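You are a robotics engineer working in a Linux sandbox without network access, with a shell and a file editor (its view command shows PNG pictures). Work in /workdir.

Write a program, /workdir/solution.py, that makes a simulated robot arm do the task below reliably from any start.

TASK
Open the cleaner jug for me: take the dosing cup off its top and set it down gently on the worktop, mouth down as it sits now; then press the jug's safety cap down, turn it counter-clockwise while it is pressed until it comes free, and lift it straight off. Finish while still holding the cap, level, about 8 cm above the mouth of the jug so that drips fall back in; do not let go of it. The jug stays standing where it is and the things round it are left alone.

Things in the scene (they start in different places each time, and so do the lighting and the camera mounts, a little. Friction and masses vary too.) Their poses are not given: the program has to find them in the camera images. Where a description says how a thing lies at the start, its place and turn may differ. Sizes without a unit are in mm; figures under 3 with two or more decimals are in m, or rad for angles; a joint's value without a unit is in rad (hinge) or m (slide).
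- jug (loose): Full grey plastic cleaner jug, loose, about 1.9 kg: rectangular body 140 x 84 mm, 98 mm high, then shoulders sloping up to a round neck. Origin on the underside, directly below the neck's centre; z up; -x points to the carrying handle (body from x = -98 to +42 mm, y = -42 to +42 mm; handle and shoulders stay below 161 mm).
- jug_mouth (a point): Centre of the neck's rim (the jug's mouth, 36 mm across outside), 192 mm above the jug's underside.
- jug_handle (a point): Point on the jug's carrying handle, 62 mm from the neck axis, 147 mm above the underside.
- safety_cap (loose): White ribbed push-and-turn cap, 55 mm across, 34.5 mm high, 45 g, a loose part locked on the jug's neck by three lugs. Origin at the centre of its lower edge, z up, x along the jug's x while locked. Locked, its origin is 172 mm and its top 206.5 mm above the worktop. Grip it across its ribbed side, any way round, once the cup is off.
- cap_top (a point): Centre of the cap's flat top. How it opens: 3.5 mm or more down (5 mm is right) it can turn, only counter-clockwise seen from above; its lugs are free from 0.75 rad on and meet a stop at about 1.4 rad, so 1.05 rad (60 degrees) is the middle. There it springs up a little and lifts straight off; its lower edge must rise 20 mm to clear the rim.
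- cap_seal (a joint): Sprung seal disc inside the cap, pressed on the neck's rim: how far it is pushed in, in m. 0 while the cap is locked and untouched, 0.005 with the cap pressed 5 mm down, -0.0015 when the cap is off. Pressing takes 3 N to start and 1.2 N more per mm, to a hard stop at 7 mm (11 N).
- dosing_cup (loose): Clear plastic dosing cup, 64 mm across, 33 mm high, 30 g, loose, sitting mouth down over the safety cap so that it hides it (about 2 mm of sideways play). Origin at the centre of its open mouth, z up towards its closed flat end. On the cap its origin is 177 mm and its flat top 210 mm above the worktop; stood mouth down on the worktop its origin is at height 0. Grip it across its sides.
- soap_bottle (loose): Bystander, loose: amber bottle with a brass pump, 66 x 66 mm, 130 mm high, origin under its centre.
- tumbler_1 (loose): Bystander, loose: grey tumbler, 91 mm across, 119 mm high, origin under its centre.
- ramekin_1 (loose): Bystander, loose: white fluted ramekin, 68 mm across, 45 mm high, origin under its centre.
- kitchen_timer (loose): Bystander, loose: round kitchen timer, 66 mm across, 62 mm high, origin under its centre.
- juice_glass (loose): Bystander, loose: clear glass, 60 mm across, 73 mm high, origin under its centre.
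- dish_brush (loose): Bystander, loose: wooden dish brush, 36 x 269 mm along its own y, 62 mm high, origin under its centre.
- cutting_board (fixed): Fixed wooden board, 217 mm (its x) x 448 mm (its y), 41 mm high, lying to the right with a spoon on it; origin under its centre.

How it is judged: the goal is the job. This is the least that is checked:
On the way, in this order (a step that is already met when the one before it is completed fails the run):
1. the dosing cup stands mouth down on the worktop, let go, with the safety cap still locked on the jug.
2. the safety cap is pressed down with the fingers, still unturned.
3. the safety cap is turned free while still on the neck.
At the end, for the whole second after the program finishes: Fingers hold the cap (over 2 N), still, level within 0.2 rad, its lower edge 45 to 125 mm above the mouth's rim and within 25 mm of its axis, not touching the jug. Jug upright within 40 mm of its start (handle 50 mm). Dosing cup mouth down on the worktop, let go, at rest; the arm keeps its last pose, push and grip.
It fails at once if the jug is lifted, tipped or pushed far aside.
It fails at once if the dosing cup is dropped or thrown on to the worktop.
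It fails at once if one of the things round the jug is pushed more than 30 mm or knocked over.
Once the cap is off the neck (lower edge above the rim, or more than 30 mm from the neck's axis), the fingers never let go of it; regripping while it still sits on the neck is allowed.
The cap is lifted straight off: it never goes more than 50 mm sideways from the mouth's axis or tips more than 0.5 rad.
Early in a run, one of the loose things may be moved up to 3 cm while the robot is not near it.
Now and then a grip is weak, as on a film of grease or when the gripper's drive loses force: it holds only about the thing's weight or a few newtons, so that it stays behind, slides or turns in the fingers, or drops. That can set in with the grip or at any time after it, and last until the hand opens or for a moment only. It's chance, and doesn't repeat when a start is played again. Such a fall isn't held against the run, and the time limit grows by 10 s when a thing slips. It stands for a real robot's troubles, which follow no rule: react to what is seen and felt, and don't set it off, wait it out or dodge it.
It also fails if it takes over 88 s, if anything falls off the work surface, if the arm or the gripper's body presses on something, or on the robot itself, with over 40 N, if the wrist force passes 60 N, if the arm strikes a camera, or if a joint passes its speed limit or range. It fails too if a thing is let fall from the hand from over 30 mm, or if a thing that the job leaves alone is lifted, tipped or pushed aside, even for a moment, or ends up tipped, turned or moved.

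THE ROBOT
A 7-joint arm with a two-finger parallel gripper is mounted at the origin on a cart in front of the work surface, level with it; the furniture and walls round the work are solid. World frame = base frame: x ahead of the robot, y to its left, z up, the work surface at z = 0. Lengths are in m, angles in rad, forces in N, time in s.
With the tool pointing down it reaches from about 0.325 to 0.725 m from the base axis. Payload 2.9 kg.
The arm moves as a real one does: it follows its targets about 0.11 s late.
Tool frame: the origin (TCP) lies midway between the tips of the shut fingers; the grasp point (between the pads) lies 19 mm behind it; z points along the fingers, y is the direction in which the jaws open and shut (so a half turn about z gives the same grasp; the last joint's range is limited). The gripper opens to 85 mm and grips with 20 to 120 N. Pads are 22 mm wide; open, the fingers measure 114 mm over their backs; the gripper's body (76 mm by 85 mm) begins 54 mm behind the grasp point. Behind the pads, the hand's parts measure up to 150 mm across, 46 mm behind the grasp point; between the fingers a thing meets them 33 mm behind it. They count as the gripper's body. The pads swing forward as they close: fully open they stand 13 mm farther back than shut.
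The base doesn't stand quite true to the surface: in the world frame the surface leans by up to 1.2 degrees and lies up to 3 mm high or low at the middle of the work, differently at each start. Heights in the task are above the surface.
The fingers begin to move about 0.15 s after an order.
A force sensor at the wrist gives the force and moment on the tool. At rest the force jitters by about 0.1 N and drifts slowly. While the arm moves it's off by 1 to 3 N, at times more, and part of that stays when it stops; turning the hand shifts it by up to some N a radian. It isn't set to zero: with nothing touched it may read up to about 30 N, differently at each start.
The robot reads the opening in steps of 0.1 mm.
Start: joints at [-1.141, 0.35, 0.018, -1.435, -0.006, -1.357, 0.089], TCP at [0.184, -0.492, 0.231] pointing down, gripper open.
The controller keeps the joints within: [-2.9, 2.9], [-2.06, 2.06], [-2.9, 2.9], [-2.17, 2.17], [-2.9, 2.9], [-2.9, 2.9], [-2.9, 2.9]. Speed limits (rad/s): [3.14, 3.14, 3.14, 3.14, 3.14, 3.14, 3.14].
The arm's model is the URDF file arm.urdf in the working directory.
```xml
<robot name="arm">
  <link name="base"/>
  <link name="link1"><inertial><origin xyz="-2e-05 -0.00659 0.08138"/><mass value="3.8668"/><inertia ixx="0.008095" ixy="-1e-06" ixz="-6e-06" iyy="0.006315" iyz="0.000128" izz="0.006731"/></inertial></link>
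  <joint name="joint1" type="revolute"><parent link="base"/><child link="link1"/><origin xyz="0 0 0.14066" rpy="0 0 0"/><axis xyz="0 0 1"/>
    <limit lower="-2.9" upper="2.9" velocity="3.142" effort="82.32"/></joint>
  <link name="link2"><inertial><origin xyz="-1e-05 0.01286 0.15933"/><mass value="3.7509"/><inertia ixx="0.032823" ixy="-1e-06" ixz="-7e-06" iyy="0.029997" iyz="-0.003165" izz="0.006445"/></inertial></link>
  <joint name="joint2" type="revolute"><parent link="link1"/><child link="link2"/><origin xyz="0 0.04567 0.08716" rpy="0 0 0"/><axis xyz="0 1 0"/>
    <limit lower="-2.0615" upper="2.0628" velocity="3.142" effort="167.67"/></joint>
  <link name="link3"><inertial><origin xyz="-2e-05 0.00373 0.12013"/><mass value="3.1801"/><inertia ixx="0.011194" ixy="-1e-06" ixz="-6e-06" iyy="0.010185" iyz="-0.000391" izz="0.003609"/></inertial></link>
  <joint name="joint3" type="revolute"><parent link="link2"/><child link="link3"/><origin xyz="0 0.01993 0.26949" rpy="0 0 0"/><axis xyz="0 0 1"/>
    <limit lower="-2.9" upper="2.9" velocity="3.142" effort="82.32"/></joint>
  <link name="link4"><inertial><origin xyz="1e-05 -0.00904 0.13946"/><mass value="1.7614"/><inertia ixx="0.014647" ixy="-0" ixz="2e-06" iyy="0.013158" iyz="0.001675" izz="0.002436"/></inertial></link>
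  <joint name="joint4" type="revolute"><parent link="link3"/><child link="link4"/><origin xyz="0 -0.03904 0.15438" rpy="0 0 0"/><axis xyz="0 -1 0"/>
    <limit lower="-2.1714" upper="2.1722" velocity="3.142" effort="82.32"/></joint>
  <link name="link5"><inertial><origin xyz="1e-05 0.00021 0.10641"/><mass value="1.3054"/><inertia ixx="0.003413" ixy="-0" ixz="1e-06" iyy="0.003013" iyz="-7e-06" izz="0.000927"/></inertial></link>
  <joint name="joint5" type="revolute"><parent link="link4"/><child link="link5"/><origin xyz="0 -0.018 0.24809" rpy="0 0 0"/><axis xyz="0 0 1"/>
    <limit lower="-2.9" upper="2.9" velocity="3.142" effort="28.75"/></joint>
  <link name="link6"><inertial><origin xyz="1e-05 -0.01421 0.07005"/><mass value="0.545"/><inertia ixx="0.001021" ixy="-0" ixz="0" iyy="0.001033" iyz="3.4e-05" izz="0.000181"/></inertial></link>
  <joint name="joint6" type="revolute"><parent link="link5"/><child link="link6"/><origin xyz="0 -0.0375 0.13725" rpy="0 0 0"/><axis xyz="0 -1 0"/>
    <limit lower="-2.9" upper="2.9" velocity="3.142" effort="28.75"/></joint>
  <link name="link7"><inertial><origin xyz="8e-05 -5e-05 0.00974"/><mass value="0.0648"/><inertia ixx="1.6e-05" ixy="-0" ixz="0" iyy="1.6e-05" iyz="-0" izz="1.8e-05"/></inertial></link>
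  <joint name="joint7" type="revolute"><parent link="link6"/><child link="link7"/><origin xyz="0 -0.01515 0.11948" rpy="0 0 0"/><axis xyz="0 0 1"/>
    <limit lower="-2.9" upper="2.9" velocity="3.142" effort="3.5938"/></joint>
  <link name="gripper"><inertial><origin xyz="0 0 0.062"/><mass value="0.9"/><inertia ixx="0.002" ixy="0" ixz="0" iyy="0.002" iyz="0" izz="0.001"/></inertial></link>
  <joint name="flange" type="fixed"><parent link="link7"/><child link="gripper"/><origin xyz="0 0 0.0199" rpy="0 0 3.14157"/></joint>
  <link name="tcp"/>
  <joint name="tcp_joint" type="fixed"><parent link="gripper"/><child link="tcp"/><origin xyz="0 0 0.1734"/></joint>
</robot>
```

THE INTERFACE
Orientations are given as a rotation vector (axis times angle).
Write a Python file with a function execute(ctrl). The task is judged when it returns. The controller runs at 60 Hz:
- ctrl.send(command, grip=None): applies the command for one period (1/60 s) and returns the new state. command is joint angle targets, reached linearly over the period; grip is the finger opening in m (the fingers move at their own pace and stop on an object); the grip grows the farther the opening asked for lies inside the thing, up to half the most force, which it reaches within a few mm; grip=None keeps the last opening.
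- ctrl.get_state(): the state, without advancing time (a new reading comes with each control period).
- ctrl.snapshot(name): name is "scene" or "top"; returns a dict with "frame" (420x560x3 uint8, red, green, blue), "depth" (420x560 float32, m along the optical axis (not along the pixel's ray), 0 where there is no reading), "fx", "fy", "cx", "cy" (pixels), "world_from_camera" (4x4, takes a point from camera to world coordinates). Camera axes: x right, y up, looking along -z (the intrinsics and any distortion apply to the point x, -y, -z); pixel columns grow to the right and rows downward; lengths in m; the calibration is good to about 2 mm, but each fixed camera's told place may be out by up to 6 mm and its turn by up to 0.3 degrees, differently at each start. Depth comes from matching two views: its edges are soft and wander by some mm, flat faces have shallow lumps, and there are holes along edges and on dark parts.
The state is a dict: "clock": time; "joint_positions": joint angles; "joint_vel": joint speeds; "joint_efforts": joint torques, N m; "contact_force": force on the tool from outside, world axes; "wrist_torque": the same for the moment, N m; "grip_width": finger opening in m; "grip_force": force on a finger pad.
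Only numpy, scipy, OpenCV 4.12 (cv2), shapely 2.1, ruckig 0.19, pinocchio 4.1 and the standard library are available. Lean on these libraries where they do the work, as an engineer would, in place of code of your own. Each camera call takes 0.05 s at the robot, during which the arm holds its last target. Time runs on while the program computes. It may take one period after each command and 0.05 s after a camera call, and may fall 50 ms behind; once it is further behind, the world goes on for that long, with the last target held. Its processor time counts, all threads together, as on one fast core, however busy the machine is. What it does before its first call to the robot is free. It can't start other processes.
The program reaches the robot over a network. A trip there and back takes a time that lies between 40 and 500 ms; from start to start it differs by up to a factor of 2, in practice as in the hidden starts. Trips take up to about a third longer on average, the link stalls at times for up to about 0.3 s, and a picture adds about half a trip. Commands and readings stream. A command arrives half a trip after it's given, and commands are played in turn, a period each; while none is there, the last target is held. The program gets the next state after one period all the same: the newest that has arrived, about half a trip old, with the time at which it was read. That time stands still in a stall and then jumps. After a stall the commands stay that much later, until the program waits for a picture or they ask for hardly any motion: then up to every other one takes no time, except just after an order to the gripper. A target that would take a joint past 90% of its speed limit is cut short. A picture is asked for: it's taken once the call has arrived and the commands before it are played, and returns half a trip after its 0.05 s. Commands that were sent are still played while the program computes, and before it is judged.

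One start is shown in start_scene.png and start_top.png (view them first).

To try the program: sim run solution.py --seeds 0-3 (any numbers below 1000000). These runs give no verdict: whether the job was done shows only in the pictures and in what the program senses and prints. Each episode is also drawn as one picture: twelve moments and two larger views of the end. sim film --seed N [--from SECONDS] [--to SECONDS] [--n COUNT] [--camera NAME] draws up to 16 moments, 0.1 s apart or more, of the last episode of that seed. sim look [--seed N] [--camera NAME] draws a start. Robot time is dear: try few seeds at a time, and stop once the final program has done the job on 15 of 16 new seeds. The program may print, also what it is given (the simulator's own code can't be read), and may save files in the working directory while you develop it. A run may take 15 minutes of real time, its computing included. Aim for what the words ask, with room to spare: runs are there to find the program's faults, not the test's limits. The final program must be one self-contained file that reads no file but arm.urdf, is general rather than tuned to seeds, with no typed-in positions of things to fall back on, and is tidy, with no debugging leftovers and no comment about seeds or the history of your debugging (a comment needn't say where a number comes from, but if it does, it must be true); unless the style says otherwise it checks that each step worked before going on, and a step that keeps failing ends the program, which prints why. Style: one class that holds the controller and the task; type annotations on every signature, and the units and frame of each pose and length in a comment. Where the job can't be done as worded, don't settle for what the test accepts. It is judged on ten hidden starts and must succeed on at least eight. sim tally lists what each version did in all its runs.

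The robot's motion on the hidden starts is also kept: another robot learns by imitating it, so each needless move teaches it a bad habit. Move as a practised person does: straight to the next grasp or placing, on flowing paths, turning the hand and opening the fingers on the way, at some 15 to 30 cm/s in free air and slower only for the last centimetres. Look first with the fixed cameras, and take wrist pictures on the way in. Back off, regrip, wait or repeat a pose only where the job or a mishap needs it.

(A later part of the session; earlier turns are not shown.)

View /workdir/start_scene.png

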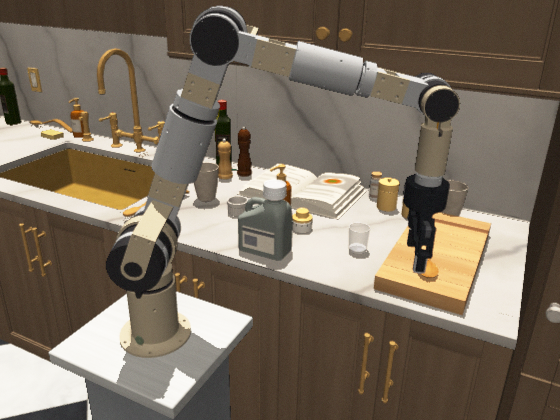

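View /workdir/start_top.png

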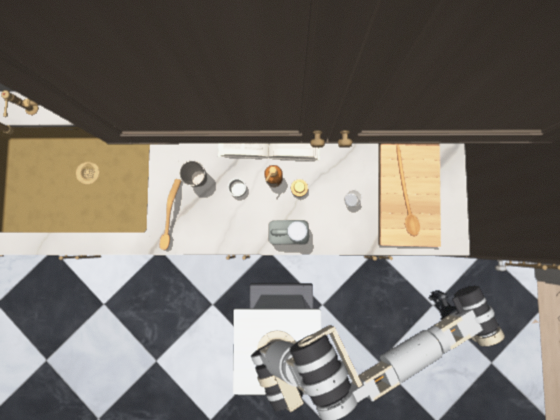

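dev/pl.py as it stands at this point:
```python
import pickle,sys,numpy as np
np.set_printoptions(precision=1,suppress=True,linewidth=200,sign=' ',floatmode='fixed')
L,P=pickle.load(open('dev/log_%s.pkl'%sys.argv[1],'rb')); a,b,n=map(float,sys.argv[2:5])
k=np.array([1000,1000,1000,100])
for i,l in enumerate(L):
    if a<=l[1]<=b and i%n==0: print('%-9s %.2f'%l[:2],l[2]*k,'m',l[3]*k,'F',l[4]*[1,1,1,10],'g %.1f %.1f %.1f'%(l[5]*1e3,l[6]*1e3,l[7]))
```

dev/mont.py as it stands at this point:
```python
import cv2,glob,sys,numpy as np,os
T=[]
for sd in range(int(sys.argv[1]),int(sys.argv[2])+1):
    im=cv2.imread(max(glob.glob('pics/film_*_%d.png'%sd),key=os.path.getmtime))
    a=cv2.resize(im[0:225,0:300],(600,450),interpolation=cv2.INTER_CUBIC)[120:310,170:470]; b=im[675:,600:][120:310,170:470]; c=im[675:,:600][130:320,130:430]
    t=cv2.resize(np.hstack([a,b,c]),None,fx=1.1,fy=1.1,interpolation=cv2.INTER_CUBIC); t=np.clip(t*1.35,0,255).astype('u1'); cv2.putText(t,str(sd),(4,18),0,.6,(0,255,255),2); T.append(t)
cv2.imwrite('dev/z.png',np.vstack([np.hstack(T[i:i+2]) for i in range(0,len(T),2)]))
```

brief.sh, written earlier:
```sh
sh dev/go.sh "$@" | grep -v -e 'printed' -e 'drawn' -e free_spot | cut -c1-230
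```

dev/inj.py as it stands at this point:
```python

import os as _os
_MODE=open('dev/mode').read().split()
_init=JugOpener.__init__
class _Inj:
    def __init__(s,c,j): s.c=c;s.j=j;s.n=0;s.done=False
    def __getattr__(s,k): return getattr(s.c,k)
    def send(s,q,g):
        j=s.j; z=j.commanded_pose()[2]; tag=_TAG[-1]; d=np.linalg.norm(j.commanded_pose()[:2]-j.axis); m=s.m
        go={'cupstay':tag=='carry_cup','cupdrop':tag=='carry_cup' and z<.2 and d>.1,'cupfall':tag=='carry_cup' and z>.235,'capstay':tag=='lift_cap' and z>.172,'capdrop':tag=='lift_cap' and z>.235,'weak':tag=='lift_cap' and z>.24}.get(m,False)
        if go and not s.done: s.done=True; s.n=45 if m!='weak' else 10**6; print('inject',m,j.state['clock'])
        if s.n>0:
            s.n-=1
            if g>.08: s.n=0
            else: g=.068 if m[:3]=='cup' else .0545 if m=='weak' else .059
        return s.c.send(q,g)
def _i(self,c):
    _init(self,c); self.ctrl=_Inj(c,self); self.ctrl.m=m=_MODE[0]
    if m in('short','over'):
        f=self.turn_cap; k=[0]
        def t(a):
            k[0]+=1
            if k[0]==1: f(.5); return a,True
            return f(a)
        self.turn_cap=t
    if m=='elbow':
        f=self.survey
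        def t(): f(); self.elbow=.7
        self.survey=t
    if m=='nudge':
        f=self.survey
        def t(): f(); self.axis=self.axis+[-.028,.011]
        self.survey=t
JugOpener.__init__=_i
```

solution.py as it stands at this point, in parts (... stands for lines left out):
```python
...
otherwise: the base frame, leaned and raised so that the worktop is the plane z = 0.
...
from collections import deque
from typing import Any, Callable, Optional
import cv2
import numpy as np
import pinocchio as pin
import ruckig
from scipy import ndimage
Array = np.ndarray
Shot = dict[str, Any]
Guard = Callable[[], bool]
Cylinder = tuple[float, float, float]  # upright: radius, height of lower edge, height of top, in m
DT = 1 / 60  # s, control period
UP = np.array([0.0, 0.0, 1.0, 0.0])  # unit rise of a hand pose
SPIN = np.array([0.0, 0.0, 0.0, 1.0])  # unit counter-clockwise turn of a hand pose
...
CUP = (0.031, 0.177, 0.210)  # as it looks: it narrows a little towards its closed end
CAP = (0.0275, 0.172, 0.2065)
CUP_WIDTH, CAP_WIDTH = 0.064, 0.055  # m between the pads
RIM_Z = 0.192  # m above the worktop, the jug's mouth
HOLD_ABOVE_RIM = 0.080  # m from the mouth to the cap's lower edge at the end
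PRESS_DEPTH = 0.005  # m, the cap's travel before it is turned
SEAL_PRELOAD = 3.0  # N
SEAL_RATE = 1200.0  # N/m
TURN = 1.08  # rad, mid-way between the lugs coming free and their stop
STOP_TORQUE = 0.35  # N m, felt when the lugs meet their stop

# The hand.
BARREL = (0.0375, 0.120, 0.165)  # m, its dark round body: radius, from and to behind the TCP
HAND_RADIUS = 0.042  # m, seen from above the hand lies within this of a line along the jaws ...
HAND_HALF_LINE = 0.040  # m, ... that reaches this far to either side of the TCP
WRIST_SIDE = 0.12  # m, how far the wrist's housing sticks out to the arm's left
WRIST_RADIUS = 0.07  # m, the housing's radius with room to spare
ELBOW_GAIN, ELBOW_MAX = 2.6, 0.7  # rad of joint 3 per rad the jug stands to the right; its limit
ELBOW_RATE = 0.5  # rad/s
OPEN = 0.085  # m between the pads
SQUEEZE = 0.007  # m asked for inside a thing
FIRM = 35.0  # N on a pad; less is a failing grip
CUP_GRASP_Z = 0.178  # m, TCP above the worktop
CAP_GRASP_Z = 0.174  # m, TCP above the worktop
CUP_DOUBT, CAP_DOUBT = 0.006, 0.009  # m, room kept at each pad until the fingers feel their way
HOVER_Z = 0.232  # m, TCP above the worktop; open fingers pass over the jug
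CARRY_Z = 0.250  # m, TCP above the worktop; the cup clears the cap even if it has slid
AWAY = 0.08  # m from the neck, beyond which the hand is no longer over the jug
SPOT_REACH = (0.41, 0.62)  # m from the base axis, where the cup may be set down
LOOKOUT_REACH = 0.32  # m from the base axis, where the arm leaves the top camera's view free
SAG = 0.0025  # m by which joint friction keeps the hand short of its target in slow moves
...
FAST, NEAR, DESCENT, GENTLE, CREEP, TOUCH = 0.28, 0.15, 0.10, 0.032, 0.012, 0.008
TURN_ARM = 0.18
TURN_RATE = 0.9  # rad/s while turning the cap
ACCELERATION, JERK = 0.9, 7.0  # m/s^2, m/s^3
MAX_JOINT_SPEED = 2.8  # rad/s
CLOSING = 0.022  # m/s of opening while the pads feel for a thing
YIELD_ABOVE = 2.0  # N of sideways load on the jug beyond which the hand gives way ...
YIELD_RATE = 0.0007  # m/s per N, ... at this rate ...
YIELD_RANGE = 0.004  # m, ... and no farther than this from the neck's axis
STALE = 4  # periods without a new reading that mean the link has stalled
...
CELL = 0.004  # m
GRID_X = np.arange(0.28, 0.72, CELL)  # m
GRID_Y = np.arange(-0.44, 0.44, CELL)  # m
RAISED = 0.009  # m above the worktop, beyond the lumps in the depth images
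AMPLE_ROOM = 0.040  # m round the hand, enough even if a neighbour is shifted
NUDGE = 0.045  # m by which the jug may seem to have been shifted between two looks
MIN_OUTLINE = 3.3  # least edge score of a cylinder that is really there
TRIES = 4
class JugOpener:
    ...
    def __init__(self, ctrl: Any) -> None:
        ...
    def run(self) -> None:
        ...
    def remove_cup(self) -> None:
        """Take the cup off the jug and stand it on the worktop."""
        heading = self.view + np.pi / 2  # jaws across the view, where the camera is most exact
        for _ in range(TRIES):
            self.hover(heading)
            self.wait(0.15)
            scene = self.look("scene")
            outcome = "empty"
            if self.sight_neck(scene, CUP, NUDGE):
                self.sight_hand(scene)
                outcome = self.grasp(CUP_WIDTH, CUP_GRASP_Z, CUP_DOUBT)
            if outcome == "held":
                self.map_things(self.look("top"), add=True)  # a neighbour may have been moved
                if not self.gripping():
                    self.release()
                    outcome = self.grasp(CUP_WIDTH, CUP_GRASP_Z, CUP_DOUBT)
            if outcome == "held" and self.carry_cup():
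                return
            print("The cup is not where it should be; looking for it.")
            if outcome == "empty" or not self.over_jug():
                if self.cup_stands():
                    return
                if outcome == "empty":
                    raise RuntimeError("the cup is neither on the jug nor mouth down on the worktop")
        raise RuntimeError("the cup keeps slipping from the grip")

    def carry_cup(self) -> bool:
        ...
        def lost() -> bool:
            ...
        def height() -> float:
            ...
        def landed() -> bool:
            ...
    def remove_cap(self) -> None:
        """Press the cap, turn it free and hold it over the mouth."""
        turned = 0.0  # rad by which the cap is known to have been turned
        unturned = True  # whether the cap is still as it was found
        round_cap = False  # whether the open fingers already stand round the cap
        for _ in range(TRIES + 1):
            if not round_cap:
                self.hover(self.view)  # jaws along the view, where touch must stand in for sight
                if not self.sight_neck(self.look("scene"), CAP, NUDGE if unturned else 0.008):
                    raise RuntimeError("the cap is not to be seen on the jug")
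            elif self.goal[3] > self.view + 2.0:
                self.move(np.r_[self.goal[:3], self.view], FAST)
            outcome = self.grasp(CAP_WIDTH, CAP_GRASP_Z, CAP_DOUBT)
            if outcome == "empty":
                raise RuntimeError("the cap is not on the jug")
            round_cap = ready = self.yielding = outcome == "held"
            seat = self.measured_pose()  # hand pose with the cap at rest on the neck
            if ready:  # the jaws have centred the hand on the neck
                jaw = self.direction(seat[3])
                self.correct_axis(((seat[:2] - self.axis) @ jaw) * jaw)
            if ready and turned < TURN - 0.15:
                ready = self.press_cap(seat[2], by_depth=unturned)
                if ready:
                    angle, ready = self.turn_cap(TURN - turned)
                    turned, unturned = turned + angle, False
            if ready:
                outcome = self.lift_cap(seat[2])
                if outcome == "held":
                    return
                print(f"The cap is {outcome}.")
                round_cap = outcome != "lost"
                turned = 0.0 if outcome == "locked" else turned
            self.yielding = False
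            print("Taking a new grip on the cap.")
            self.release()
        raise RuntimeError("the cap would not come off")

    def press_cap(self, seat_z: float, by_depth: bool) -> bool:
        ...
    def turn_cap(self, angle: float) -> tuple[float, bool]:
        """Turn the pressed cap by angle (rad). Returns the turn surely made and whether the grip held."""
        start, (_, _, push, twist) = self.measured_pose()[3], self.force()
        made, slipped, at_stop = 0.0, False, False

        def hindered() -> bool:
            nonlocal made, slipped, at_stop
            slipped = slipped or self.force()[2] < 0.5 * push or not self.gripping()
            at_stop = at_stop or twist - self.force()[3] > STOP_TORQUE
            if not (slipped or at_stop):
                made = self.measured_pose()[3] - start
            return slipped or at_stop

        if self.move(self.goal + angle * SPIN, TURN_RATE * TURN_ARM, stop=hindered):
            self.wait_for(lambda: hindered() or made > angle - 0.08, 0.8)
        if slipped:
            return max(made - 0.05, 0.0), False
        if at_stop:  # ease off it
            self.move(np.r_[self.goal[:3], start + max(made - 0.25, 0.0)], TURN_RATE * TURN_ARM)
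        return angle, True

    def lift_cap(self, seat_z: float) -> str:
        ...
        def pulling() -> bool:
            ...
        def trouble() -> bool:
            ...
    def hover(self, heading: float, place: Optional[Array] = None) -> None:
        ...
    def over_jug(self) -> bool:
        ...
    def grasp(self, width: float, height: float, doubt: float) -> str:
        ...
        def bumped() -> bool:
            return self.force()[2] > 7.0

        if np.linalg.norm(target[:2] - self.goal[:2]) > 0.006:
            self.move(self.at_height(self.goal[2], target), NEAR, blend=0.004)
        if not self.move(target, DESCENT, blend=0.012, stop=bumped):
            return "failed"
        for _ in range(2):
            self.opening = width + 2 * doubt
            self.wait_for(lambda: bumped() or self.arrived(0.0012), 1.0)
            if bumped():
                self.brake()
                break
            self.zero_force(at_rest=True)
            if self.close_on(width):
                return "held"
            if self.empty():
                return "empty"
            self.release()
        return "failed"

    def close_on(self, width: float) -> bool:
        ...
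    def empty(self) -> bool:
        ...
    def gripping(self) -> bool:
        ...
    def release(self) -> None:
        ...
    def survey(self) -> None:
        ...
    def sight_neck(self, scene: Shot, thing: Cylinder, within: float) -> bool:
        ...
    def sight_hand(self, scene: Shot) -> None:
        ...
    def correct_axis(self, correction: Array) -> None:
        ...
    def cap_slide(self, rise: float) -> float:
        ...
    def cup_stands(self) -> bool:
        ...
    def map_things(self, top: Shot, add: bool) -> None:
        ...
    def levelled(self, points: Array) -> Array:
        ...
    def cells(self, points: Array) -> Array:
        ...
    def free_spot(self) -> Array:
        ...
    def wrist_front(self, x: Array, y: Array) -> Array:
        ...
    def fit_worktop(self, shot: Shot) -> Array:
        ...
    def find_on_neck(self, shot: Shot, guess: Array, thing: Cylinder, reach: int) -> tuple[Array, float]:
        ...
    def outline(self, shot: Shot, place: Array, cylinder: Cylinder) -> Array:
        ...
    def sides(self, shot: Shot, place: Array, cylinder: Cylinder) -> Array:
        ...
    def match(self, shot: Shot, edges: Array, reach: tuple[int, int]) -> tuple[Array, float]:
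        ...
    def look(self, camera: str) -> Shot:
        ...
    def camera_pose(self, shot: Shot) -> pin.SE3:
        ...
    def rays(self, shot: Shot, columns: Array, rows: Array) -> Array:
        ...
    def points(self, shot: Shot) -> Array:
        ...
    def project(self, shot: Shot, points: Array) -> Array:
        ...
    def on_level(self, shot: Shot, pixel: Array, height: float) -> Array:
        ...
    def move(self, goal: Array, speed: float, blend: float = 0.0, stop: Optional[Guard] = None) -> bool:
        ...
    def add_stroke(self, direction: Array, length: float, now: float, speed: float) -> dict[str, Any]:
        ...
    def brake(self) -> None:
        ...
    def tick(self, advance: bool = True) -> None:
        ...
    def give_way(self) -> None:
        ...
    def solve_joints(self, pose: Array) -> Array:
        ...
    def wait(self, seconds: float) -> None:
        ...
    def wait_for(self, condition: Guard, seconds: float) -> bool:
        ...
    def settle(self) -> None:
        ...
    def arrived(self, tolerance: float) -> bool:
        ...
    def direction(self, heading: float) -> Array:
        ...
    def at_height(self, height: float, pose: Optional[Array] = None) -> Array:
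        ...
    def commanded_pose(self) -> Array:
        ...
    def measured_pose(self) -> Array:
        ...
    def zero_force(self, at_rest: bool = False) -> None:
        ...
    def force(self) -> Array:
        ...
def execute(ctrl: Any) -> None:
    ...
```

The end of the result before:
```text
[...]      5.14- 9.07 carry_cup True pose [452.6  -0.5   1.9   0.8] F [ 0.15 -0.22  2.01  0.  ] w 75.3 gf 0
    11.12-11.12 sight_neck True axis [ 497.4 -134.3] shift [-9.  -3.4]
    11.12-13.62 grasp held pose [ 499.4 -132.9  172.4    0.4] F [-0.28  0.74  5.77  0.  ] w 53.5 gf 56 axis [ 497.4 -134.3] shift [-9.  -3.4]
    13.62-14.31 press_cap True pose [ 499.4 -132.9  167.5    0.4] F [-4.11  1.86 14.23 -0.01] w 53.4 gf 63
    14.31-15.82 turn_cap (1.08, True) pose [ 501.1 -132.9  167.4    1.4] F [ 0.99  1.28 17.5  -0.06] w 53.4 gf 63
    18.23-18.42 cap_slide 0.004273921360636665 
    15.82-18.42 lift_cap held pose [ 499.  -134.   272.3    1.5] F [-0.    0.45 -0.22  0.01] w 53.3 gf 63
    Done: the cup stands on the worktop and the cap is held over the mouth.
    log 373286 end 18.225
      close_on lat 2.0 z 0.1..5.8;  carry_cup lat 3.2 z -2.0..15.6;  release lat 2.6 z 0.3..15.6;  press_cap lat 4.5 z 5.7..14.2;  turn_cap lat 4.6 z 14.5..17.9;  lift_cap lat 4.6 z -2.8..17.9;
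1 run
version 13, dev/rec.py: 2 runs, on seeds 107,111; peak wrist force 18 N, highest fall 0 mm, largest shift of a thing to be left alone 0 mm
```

```bash
cd /workdir; python3 - <<'E'
s=open('dev/inj.py').read()
s=s.replace("'weak':tag","'weakturn':tag=='turn_cap' and j.commanded_pose()[3]>j.view+.4,'weakclose':tag=='close_on' and j.first_zero is not None and j.goal[3]<1 and g<.0545,'weak':tag")
s=s.replace("45 if m!='weak' else","45 if m[:4]!='weak' else").replace(".0545 if m=='weak'",".0543 if m[:4]=='weak'")
open('dev/inj.py','w').write(s)
E
echo weakturn > dev/mode; sh dev/brief.sh 111 dev/inj.py | tail -n +6; sim tally | tail -1
echo weakclose > dev/mode; echo "#" >> dev/inj.py; sh dev/brief.sh 107 dev/inj.py| tail -n +6; sim tally | tail -1
```

```text
     2.89- 4.92 grasp held pose [ 497.4 -134.3  178.2    2. ] F [-0.27  0.34  3.19  0.  ] w 62.6 gf 65 axis [ 497.4 -134.3] shift [-8.9 -3.7]
     5.56- 6.53 grasp held pose [ 497.4 -134.3  178.     2. ] F [-0.49  0.14  3.05  0.  ] w 62.6 gf 65 axis [ 497.4 -134.3] shift [-8.9 -3.7]
     6.53-10.47 carry_cup True pose [452.7  -0.4   1.6   0.8] F [ 0.52  0.27  1.91 -0.01] w 75.3 gf 0
    12.54-12.54 sight_neck True axis [ 497.4 -134.3] shift [-8.9 -3.7]
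    12.54-15.04 grasp held pose [ 499.4 -133.   172.4    0.4] F [0.13 0.6  5.62 0.01] w 53.5 gf 56 axis [ 497.4 -134.3] shift [-8.9 -3.7]
    15.04-15.72 press_cap True pose [ 499.4 -133.1  167.5    0.4] F [-3.62  1.68 14.18 -0.01] w 53.4 gf 63
    inject weakturn 16.3083
    15.72-16.89 turn_cap (np.float64(0.37699162838289796), False) pose [ 501.1 -133.3  167.2    1.1] F [ 0.36  1.13 13.84 -0.07] w 54.4 gf 21
    Taking a new grip on the cap.
    17.29-19.39 grasp held pose [ 499.7 -133.   174.     1.2] F [-0.04  0.69  1.45 -0.  ] w 53.4 gf 62 axis [ 499.6 -133.4] shift [-6.7 -2.8]
    19.39-20.61 press_cap True pose [ 501.2 -132.9  166.3    1.2] F [-1.06  0.72 11.01  0.01] w 53.4 gf 63
    20.61-21.71 turn_cap (np.float64(0.7030083716171021), True) pose [ 501.3 -132.1  166.2    1.8] F [-1.59  1.5  11.18 -0.15] w 53.4 gf 63
    23.94-24.13 cap_slide 0.0010684983053951382 
    21.71-24.13 lift_cap held pose [ 498.9 -133.4  274.     1.9] F [-0.18 -0.12  0.34 -0.01] w 53.4 gf 63
    Done: the cup stands on the worktop and the cap is held over the mouth.
    log 471861 end 23.9417
      close_on lat 2.0 z -0.2..5.7;  carry_cup lat 2.4 z -1.7..16.0;  release lat 2.3 z -0.3..16.0;  press_cap lat 4.0 z 1.3..14.2;  turn_cap lat 4.2 z 10.1..17.0;  lift_cap lat 4.7 z -2.2..11.2;
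1 run
version 14, dev/rec.py: 1 runs, on seeds 111; peak wrist force 17 N, highest fall 4 mm, largest shift of a thing to be left alone 3 mm
     3.27- 5.08 grasp held pose [542.1   3.2 178.2   2. ] F [-0.58 -0.11  3.45 -0.  ] w 62.8 gf 65 axis [542.2   3.1] shift [7.5 4.7]
     5.22- 8.81 carry_cup True pose [452.6 131.8   2.7   1.3] F [0.51 0.18 0.99 0.01] w 73.2 gf 0
    10.88-10.88 sight_neck True axis [542.3   2.8] shift [7.5 4.7]
    inject weakclose 12.625
    10.88-16.81 grasp held pose [543.9   3.6 173.8   0.5] F [0.41 0.22 2.94 0.01] w 53.3 gf 62 axis [542.3   2.8] shift [7.5 4.7]
    16.81-17.44 press_cap True pose [544.    3.7 168.9   0.5] F [-3.38  0.14  8.75  0.01] w 53.3 gf 63
    17.44-18.96 turn_cap (1.08, True) pose [546.2   6.3 168.8   1.5] F [ 1.31  0.19  9.27 -0.08] w 53.3 gf 63
    21.31-21.46 cap_slide 0.0022364514996543665 
    18.96-21.46 lift_cap held pose [543.3   3.  273.9   1.6] F [ 0.37 -0.44 -0.23 -0.03] w 53.3 gf 63
    Done: the cup stands on the worktop and the cap is held over the mouth.
    log 537367 end 21.3083
      close_on lat 2.2 z -0.2..5.2;  carry_cup lat 2.5 z -2.3..13.0;  release lat 2.5 z 0.3..13.0;  press_cap lat 3.4 z 2.9..8.8;  turn_cap lat 3.4 z 8.2..9.4;  lift_cap lat 4.7 z -1.9..9.4;
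1 run
version 15, dev/rec.py: 1 runs, on seeds 107; peak wrist force 12 N, highest fall 0 mm, largest shift of a thing to be left alone 0 mm
```

```bash
cd /workdir; python3 - <<'E'
s=open('solution.py').read()
def rep(a,b):
    global s
    assert s.count(a)==1,a
    s=s.replace(a,b)
rep('''        if slipped:
            return max(made - 0.05, 0.0), False
''','''        if slipped:  # the cap may have gone with the hand for none or all of the rest
            return (made + self.goal[3] - start) / 2, False
''')
rep("Returns the turn surely made and whether the grip held.","Returns the turn it made and whether the grip held.")
rep("turned = 0.0  # rad by which the cap is known to have been turned","turned = 0.0  # rad by which the cap is taken to have been turned")
rep('turned = 0.0 if outcome == "locked" else turned','turned = TURN - SAFE_TURN if outcome == "locked" else turned')
rep("STOP_TORQUE = 0.35","SAFE_TURN = 0.6  # rad that a cap still held by its lugs can be turned without meeting the stop\nSTOP_TORQUE = 0.35")
rep('''                if not self.gripping():
                    self.release()
''','''                if not self.gripping():
                    print("Taking a new grip on the cup.")
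                    self.release()
''')
rep('''                return "empty"
            self.release()
''','''                return "empty"
            print("The grip is weak; opening the fingers again.")
            self.release()
''')
open('solution.py','w').write(s)
E
echo weakturn > dev/mode; sh dev/brief.sh 111 dev/inj.py | grep -e turn_cap -e Done -e Stop; sim tally | tail -1
echo short > dev/mode; echo "#" >> dev/inj.py; sh dev/brief.sh 11 dev/inj.py| grep -e turn_cap -e lift_cap -e Done -e Stop; sim tally | tail -1
```

```text
    14.38-15.55 turn_cap (np.float64(0.5940318377032925), False) pose [ 501.  -133.2  167.2    1.1] F [-0.13  0.52 13.43 -0.05] w 54.4 gf 21
    19.25-20.10 turn_cap (np.float64(0.4859681622967076), True) pose [ 501.2 -132.2  167.4    1.6] F [-1.68  1.57  9.53 -0.07] w 53.4 gf 63
    Done: the cup stands on the worktop and the cap is held over the mouth.
      close_on lat 2.0 z -0.1..5.6;  carry_cup lat 2.5 z -1.2..15.2;  release lat 1.5 z -0.1..15.2;  press_cap lat 3.9 z 1.4..13.6;  turn_cap lat 4.0 z 9.3..15.8;  lift_cap lat 2.4 z -1.1..9.9;
The program as it stands hasn't run.
    14.77-15.63 turn_cap (0.5, True) pose [ 459.  -140.8  169.5    0.9] F [ 0.73  1.13  8.99 -0.04] w 53.3 gf 63
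    15.63-16.82 lift_cap locked pose [ 453.9 -140.2  174.2    0.9] F [ -1.05  -0.18 -16.08   0.08] w 53.2 gf 66
    23.52-24.50 turn_cap (0.6, True) pose [ 455.1 -144.3  171.9    1.4] F [-1.96  1.28  9.52 -0.06] w 53.1 gf 63
    24.50-26.80 lift_cap held pose [ 454.1 -143.2  274.6    1.5] F [-0.11 -0.39 -0.01  0.  ] w 53.1 gf 63
    Done: the cup stands on the worktop and the cap is held over the mouth.
      close_on lat 3.1 z -0.2..7.3;  carry_cup lat 2.5 z -2.8..14.6;  release lat 2.0 z -18.1..14.6;  press_cap lat 4.4 z 0.4..8.8;  turn_cap lat 4.3 z 8.3..9.6;  lift_cap lat 4.1 z -16.7..9.5;
The program as it stands hasn't run.
```

```bash
cd /workdir; sim tally | tail -3; f=$(ls -t dev/log_* | head -1 | tr -dc 0-9); python3 dev/pl.py $f 16.2 23.6 12
```

```text
version 16, dev/rec.py: 1 runs, on seeds 111; peak wrist force 16 N, highest fall 7 mm, largest shift of a thing to be left alone 0 mm
version 17, dev/rec.py: 1 runs, on seeds 11; peak wrist force 18 N, highest fall 0 mm, largest shift of a thing to be left alone 6 mm
The program as it stands hasn't run.
lift_cap  16.20 [ 456.7 -140.1  175.3   90.5] m [ 458.9 -140.8  170.6   90.4] F [ 2.7  0.0  7.5 -0.3] g 48.0 53.3 62.7
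lift_cap  16.40 [ 456.8 -140.1  177.7   90.5] m [ 458.0 -140.4  171.6   90.4] F [ 4.1 -0.1  0.3 -0.4] g 48.0 53.3 62.9
lift_cap  16.60 [ 456.9 -140.1  177.0   90.5] m [ 454.0 -139.3  172.6   90.5] F [  1.6   0.0 -15.2  -0.8] g 48.0 53.2 65.7
lift_cap  16.80 [ 456.9 -140.1  171.7   90.5] m [ 453.5 -139.9  174.2   91.7] F [ -1.1  -0.1 -16.0   0.7] g 48.0 53.2 66.1
release   17.00 [ 456.9 -140.1  171.7   90.5] m [ 458.1 -142.9  174.1   90.5] F [  0.9  -0.2 -16.6   0.1] g 85.0 53.2 66.3
release   17.20 [ 456.9 -140.1  171.7   90.5] m [ 458.2 -143.1  175.2   90.1] F [-0.2 -1.0 -0.5  0.1] g 85.0 72.0 0.0
grasp     17.40 [ 456.9 -140.3  174.0   90.5] m [ 458.4 -140.2  174.5   90.7] F [-0.1  1.3 -0.1  0.0] g 73.0 84.9 0.0
grasp     17.60 [ 456.9 -140.3  174.0   90.5] m [ 458.1 -140.5  174.5   90.6] F [ 0.6  1.1  0.1 -0.0] g 73.0 73.1 0.0
close_on  17.80 [ 456.9 -140.3  174.0   90.5] m [ 457.1 -141.0  174.4   90.5] F [-0.0 -0.0  0.3  0.1] g 69.0 73.0 0.0
close_on  18.00 [ 456.9 -140.3  174.0   90.5] m [ 456.7 -141.3  174.4   90.4] F [-0.2  0.0  0.1  0.1] g 64.6 70.0 0.0
close_on  18.20 [ 456.9 -140.3  174.0   90.5] m [ 456.7 -141.2  174.4   90.4] F [-0.2 -0.0  0.1  0.1] g 60.2 65.6 0.0
close_on  18.40 [ 456.9 -140.3  174.0   90.5] m [ 456.6 -141.2  174.4   90.4] F [-0.2 -0.0 -0.0  0.1] g 55.8 61.2 0.0
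close_on  18.60 [ 455.4 -142.2  174.0   90.5] m [ 455.7 -142.9  174.6   89.4] F [-1.6 -0.9  2.0 -0.1] g 54.7 56.8 1.1
close_on  18.80 [ 454.6 -143.2  174.0   90.5] m [ 455.3 -143.6  174.5   89.6] F [-2.0  0.3  5.4 -0.5] g 54.7 54.8 7.1
close_on  19.00 [ 454.6 -143.2  174.0   90.5] m [ 455.3 -143.6  174.3   89.8] F [-1.2 -0.2  6.7 -0.4] g 48.0 54.8 7.1
close_on  19.20 [ 454.6 -143.2  174.0   90.5] m [ 455.3 -143.6  174.3   89.8] F [-1.2 -0.3  6.7 -0.4] g 48.0 54.8 7.1
press_cap 19.40 [ 454.6 -143.2  173.7   90.5] m [ 455.3 -143.6  174.3   89.8] F [-1.4 -0.1  7.2 -0.4] g 48.0 53.1 61.3
press_cap 19.60 [ 454.6 -143.1  172.9   90.5] m [ 454.4 -143.0  173.1   91.1] F [-0.6 -1.1  0.7  0.1] g 48.0 54.8 6.3
release   19.80 [ 454.6 -143.1  172.9   90.5] m [ 454.0 -142.6  172.5   90.8] F [-1.2 -0.9  0.5  0.1] g 85.0 54.8 6.2
release   20.00 [ 454.6 -143.1  172.9   90.5] m [ 454.2 -142.8  172.4   90.7] F [-1.6 -0.9  0.2  0.0] g 85.0 54.8 6.1
grasp     20.20 [ 454.6 -143.1  173.1   90.5] m [ 456.3 -139.0  172.2   91.4] F [ 0.1  0.1  0.5  0.0] g 73.0 80.1 0.0
grasp     20.40 [ 454.6 -143.1  174.0   90.5] m [ 456.4 -138.7  172.2   91.4] F [-0.1 -0.0  0.4  0.0] g 73.0 84.4 0.0
grasp     20.60 [ 454.6 -143.1  174.0   90.5] m [ 455.3 -141.1  172.3   90.9] F [-0.0  0.0  0.2  0.0] g 73.0 73.0 0.0
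grasp     20.80 [ 454.6 -143.1  174.0   90.5] m [ 453.8 -144.1  172.9   90.2] F [-0.3  0.2  0.3 -0.0] g 73.0 73.0 0.0
grasp     21.00 [ 454.6 -143.1  174.0   90.5] m [ 453.3 -144.8  173.2   90.0] F [-0.3  0.2  0.6  0.0] g 73.0 73.0 0.0
close_on  21.20 [ 454.6 -143.1  174.0   90.5] m [ 453.2 -144.8  173.3   90.0] F [ 0.1  0.1  0.1 -0.0] g 71.9 73.0 0.0
close_on  21.40 [ 454.6 -143.1  174.0   90.5] m [ 453.4 -144.8  173.5   90.0] F [-0.0  0.0 -0.1  0.0] g 67.5 72.9 0.0
close_on  21.60 [ 454.6 -143.1  174.0   90.5] m [ 453.9 -144.9  173.8   90.0] F [ 0.1  0.0 -0.1 -0.0] g 63.1 68.6 0.0
close_on  21.80 [ 454.6 -143.1  174.0   90.5] m [ 454.0 -144.9  173.9   90.0] F [-0.0  0.1 -0.1 -0.1] g 58.7 64.2 0.0
close_on  22.00 [ 454.6 -143.1  174.0   90.5] m [ 454.0 -144.9  173.9   90.0] F [-0.1  0.1 -0.0 -0.0] g 54.3 59.7 0.0
close_on  22.20 [ 454.7 -143.1  174.0   90.5] m [ 454.9 -143.5  174.1   90.3] F [ 0.2  0.4  0.9  0.1] g 52.5 55.3 0.7
close_on  22.40 [ 454.7 -143.1  174.0   90.5] m [ 455.0 -143.4  174.6   90.4] F [-0.0  0.3  2.2  0.0] g 52.5 53.4 51.6
press_cap 22.60 [ 454.7 -143.1  172.9   90.5] m [ 455.0 -143.4  174.6   90.4] F [-0.0  0.3  2.2  0.0] g 48.0 53.4 51.6
press_cap 22.80 [ 454.6 -143.1  169.6   90.5] m [ 455.0 -143.4  174.7   90.4] F [ 0.0  0.3  3.2  0.0] g 48.0 53.1 62.1
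press_cap 23.00 [ 454.5 -143.1  169.6   90.5] m [ 455.5 -143.7  174.2   90.4] F [-3.9  1.5  6.7  0.0] g 48.0 53.1 62.4
press_cap 23.20 [ 454.2 -143.0  167.4   90.5] m [ 455.4 -143.6  174.0   90.4] F [-3.9  1.4  6.9  0.0] g 48.0 53.1 62.5
press_cap 23.40 [ 453.9 -142.8  167.2   90.5] m [ 455.3 -143.6  172.7   90.4] F [-3.8  1.8  8.1  0.1] g 48.0 53.1 62.6
turn_cap  23.60 [ 453.6 -142.7  167.2   90.9] m [ 455.2 -143.5  172.3   90.4] F [-3.8  1.8  8.7  0.1] g 48.0 53.1 62.6
```

```bash
cd /workdir; for r in 200-203 204-207 208-211 212-215; do sim run solution.py --seeds $r | grep -v -e printed: -e drawn | sed 's/peaks (.*limit)://'; sim tally | tail -1; done; python3 dev/mont.py 200 207; cp dev/z.png dev/z1.png; python3 dev/mont.py 208 215
```

View /workdir/dev/z1.png

View /workdir/dev/z.png

```text
seed 200: ran (21.07 s, 0.08 s of it while the program computed)
   {'wrist_N': 21.06, 'joint_speed': 0.41}
    Done: the cup stands on the worktop and the cap is held over the mouth.
seed 201: ran (19.42 s, 0.09 s of it while the program computed)
   {'wrist_N': 11.54, 'joint_speed': 0.35}
    Done: the cup stands on the worktop and the cap is held over the mouth.
seed 202: ran (20.72 s, 0.08 s of it while the program computed)
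   {'wrist_N': 16.48, 'joint_speed': 0.62}
    Done: the cup stands on the worktop and the cap is held over the mouth.
seed 203: ran (21.79 s, 0.11 s of it while the program computed)
   {'wrist_N': 12.21, 'joint_speed': 0.56}
    Done: the cup stands on the worktop and the cap is held over the mouth.
4 run
version 18, solution.py as it stands: 4 runs, on seeds 200-203; peak wrist force 21 N, highest fall 0 mm, largest shift of a thing to be left alone 1 mm
seed 204: ran (26.99 s, 0.07 s of it while the program computed)
   {'wrist_N': 12.64, 'joint_speed': 0.39}
    Taking a new grip on the cap.
    The cap is put back.
    Taking a new grip on the cap.
    Done: the cup stands on the worktop and the cap is held over the mouth.
seed 205: ran (20.41 s, 0.08 s of it while the program computed)
   {'wrist_N': 13.22, 'joint_speed': 0.39}
    Done: the cup stands on the worktop and the cap is held over the mouth.
seed 206: ran (20.03 s, 0.08 s of it while the program computed)
   {'wrist_N': 17.18, 'joint_speed': 0.41}
    Done: the cup stands on the worktop and the cap is held over the mouth.
seed 207: ran (20.45 s, 0.12 s of it while the program computed)
   {'wrist_N': 13.68, 'joint_speed': 0.4}
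    Done: the cup stands on the worktop and the cap is held over the mouth.
4 run
version 18, solution.py as it stands: 8 runs, on seeds 200-207; peak wrist force 21 N, highest fall 0 mm, largest shift of a thing to be left alone 1 mm
seed 208: ran (20.24 s, 0.08 s of it while the program computed)
   {'wrist_N': 15.45, 'joint_speed': 0.61}
    Done: the cup stands on the worktop and the cap is held over the mouth.
seed 209: ran (19.87 s, 0.09 s of it while the program computed)
   {'wrist_N': 14.6, 'joint_speed': 0.59}
    Done: the cup stands on the worktop and the cap is held over the mouth.
seed 210: ran (21.2 s, 0.07 s of it while the program computed)
   {'wrist_N': 13.11, 'joint_speed': 0.64}
    Done: the cup stands on the worktop and the cap is held over the mouth.
seed 211: ran (19.36 s, 0.09 s of it while the program computed)
   {'wrist_N': 21.37, 'joint_speed': 0.62}
    Done: the cup stands on the worktop and the cap is held over the mouth.
4 run
version 18, solution.py as it stands: 12 runs, on seeds 200-211; peak wrist force 21 N, highest fall 0 mm, largest shift of a thing to be left alone 1 mm
seed 212: ran (28.27 s, 0.07 s of it while the program computed)
   {'wrist_N': 19.82, 'joint_speed': 0.59}
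    Taking a new grip on the cap.
    Taking a new grip on the cap.
    Done: the cup stands on the worktop and the cap is held over the mouth.
seed 213: ran (19.5 s, 0.07 s of it while the program computed)
   {'wrist_N': 13.34, 'joint_speed': 0.39}
    Done: the cup stands on the worktop and the cap is held over the mouth.
seed 214: ran (21.64 s, 0.07 s of it while the program computed)
   {'wrist_N': 37.23, 'joint_speed': 0.6}
    Done: the cup stands on the worktop and the cap is held over the mouth.
seed 215: ran (19.88 s, 0.09 s of it while the program computed)
   {'wrist_N': 14.33, 'joint_speed': 0.6}
    Done: the cup stands on the worktop and the cap is held over the mouth.
4 run
version 18, solution.py as it stands: 16 runs, on seeds 200-215; peak wrist force 37 N, highest fall 6 mm, largest shift of a thing to be left alone 1 mm
```

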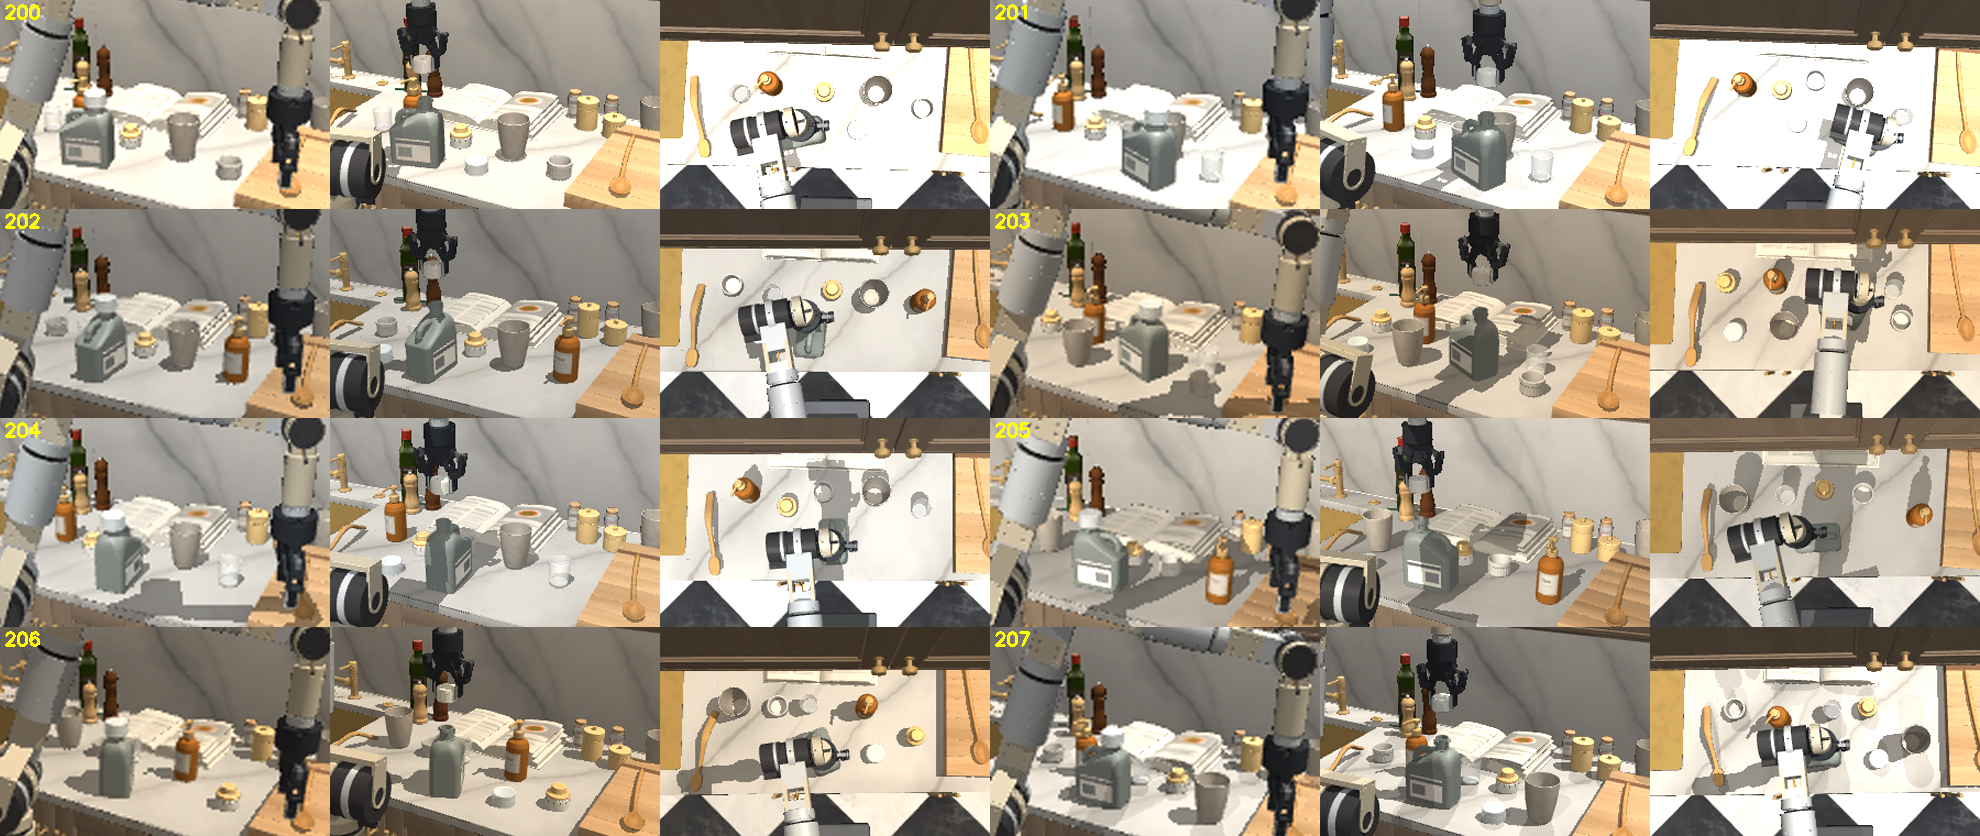

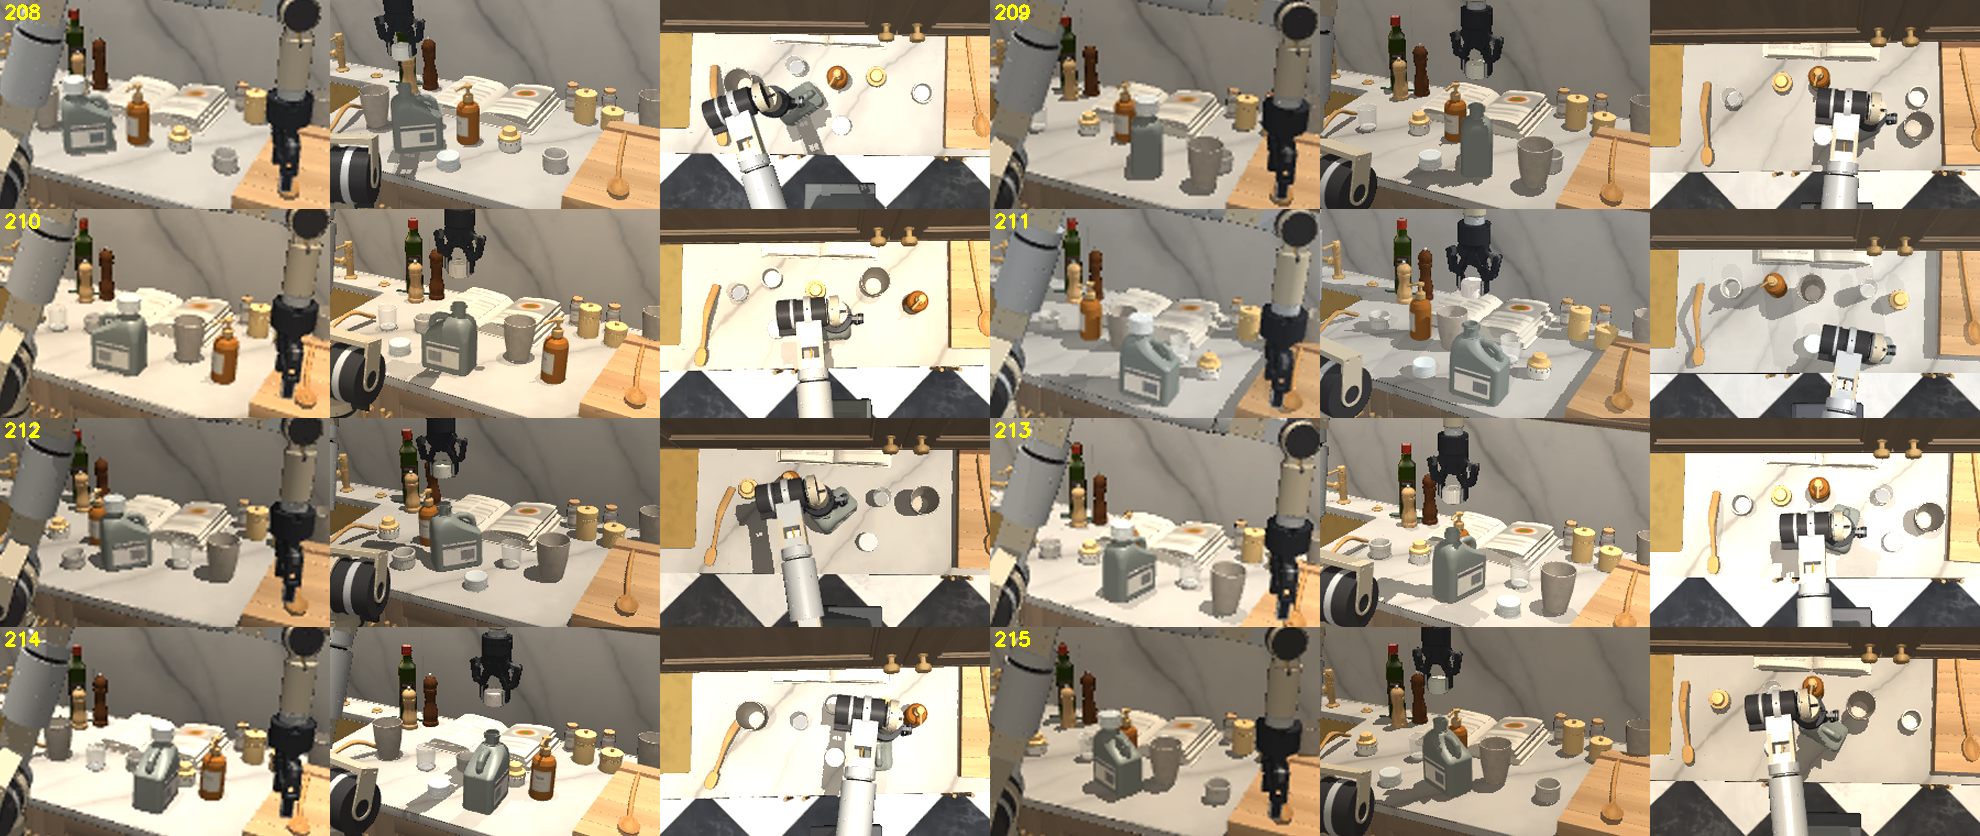

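```bash
cd /workdir; python3 - <<'E'
import subprocess,cv2,numpy as np
R=[]
for sd in (202,205):
    p=subprocess.run(f'sim film --seed {sd} --from 10 --to 11.8 --n 4 --camera top',shell=True,capture_output=True,text=True).stdout.split()[-1]
    im=cv2.imread(p); h,w=im.shape[0]//2,im.shape[1]//2
    R.append(np.hstack([cv2.resize(im[i*h:(i+1)*h,j*w:(j+1)*w][150:320,140:310],(340,340),interpolation=cv2.INTER_CUBIC) for i in (0,1) for j in (0,1)]))
cv2.imwrite('dev/z.png',np.vstack(R))
E
grep -n -i -e seed -e todo -e debug -e 'open(' solution.py; wc -l solution.py
```

View /workdir/dev/z.png

```text
755 solution.py
```

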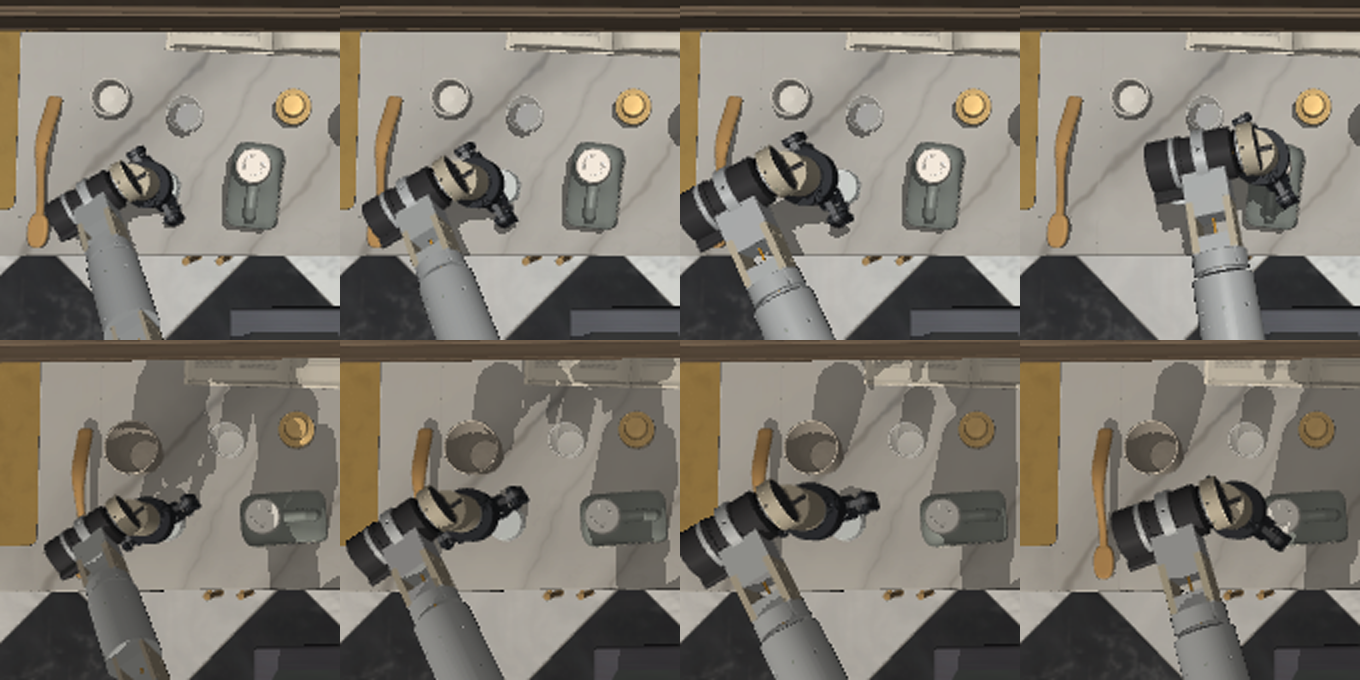

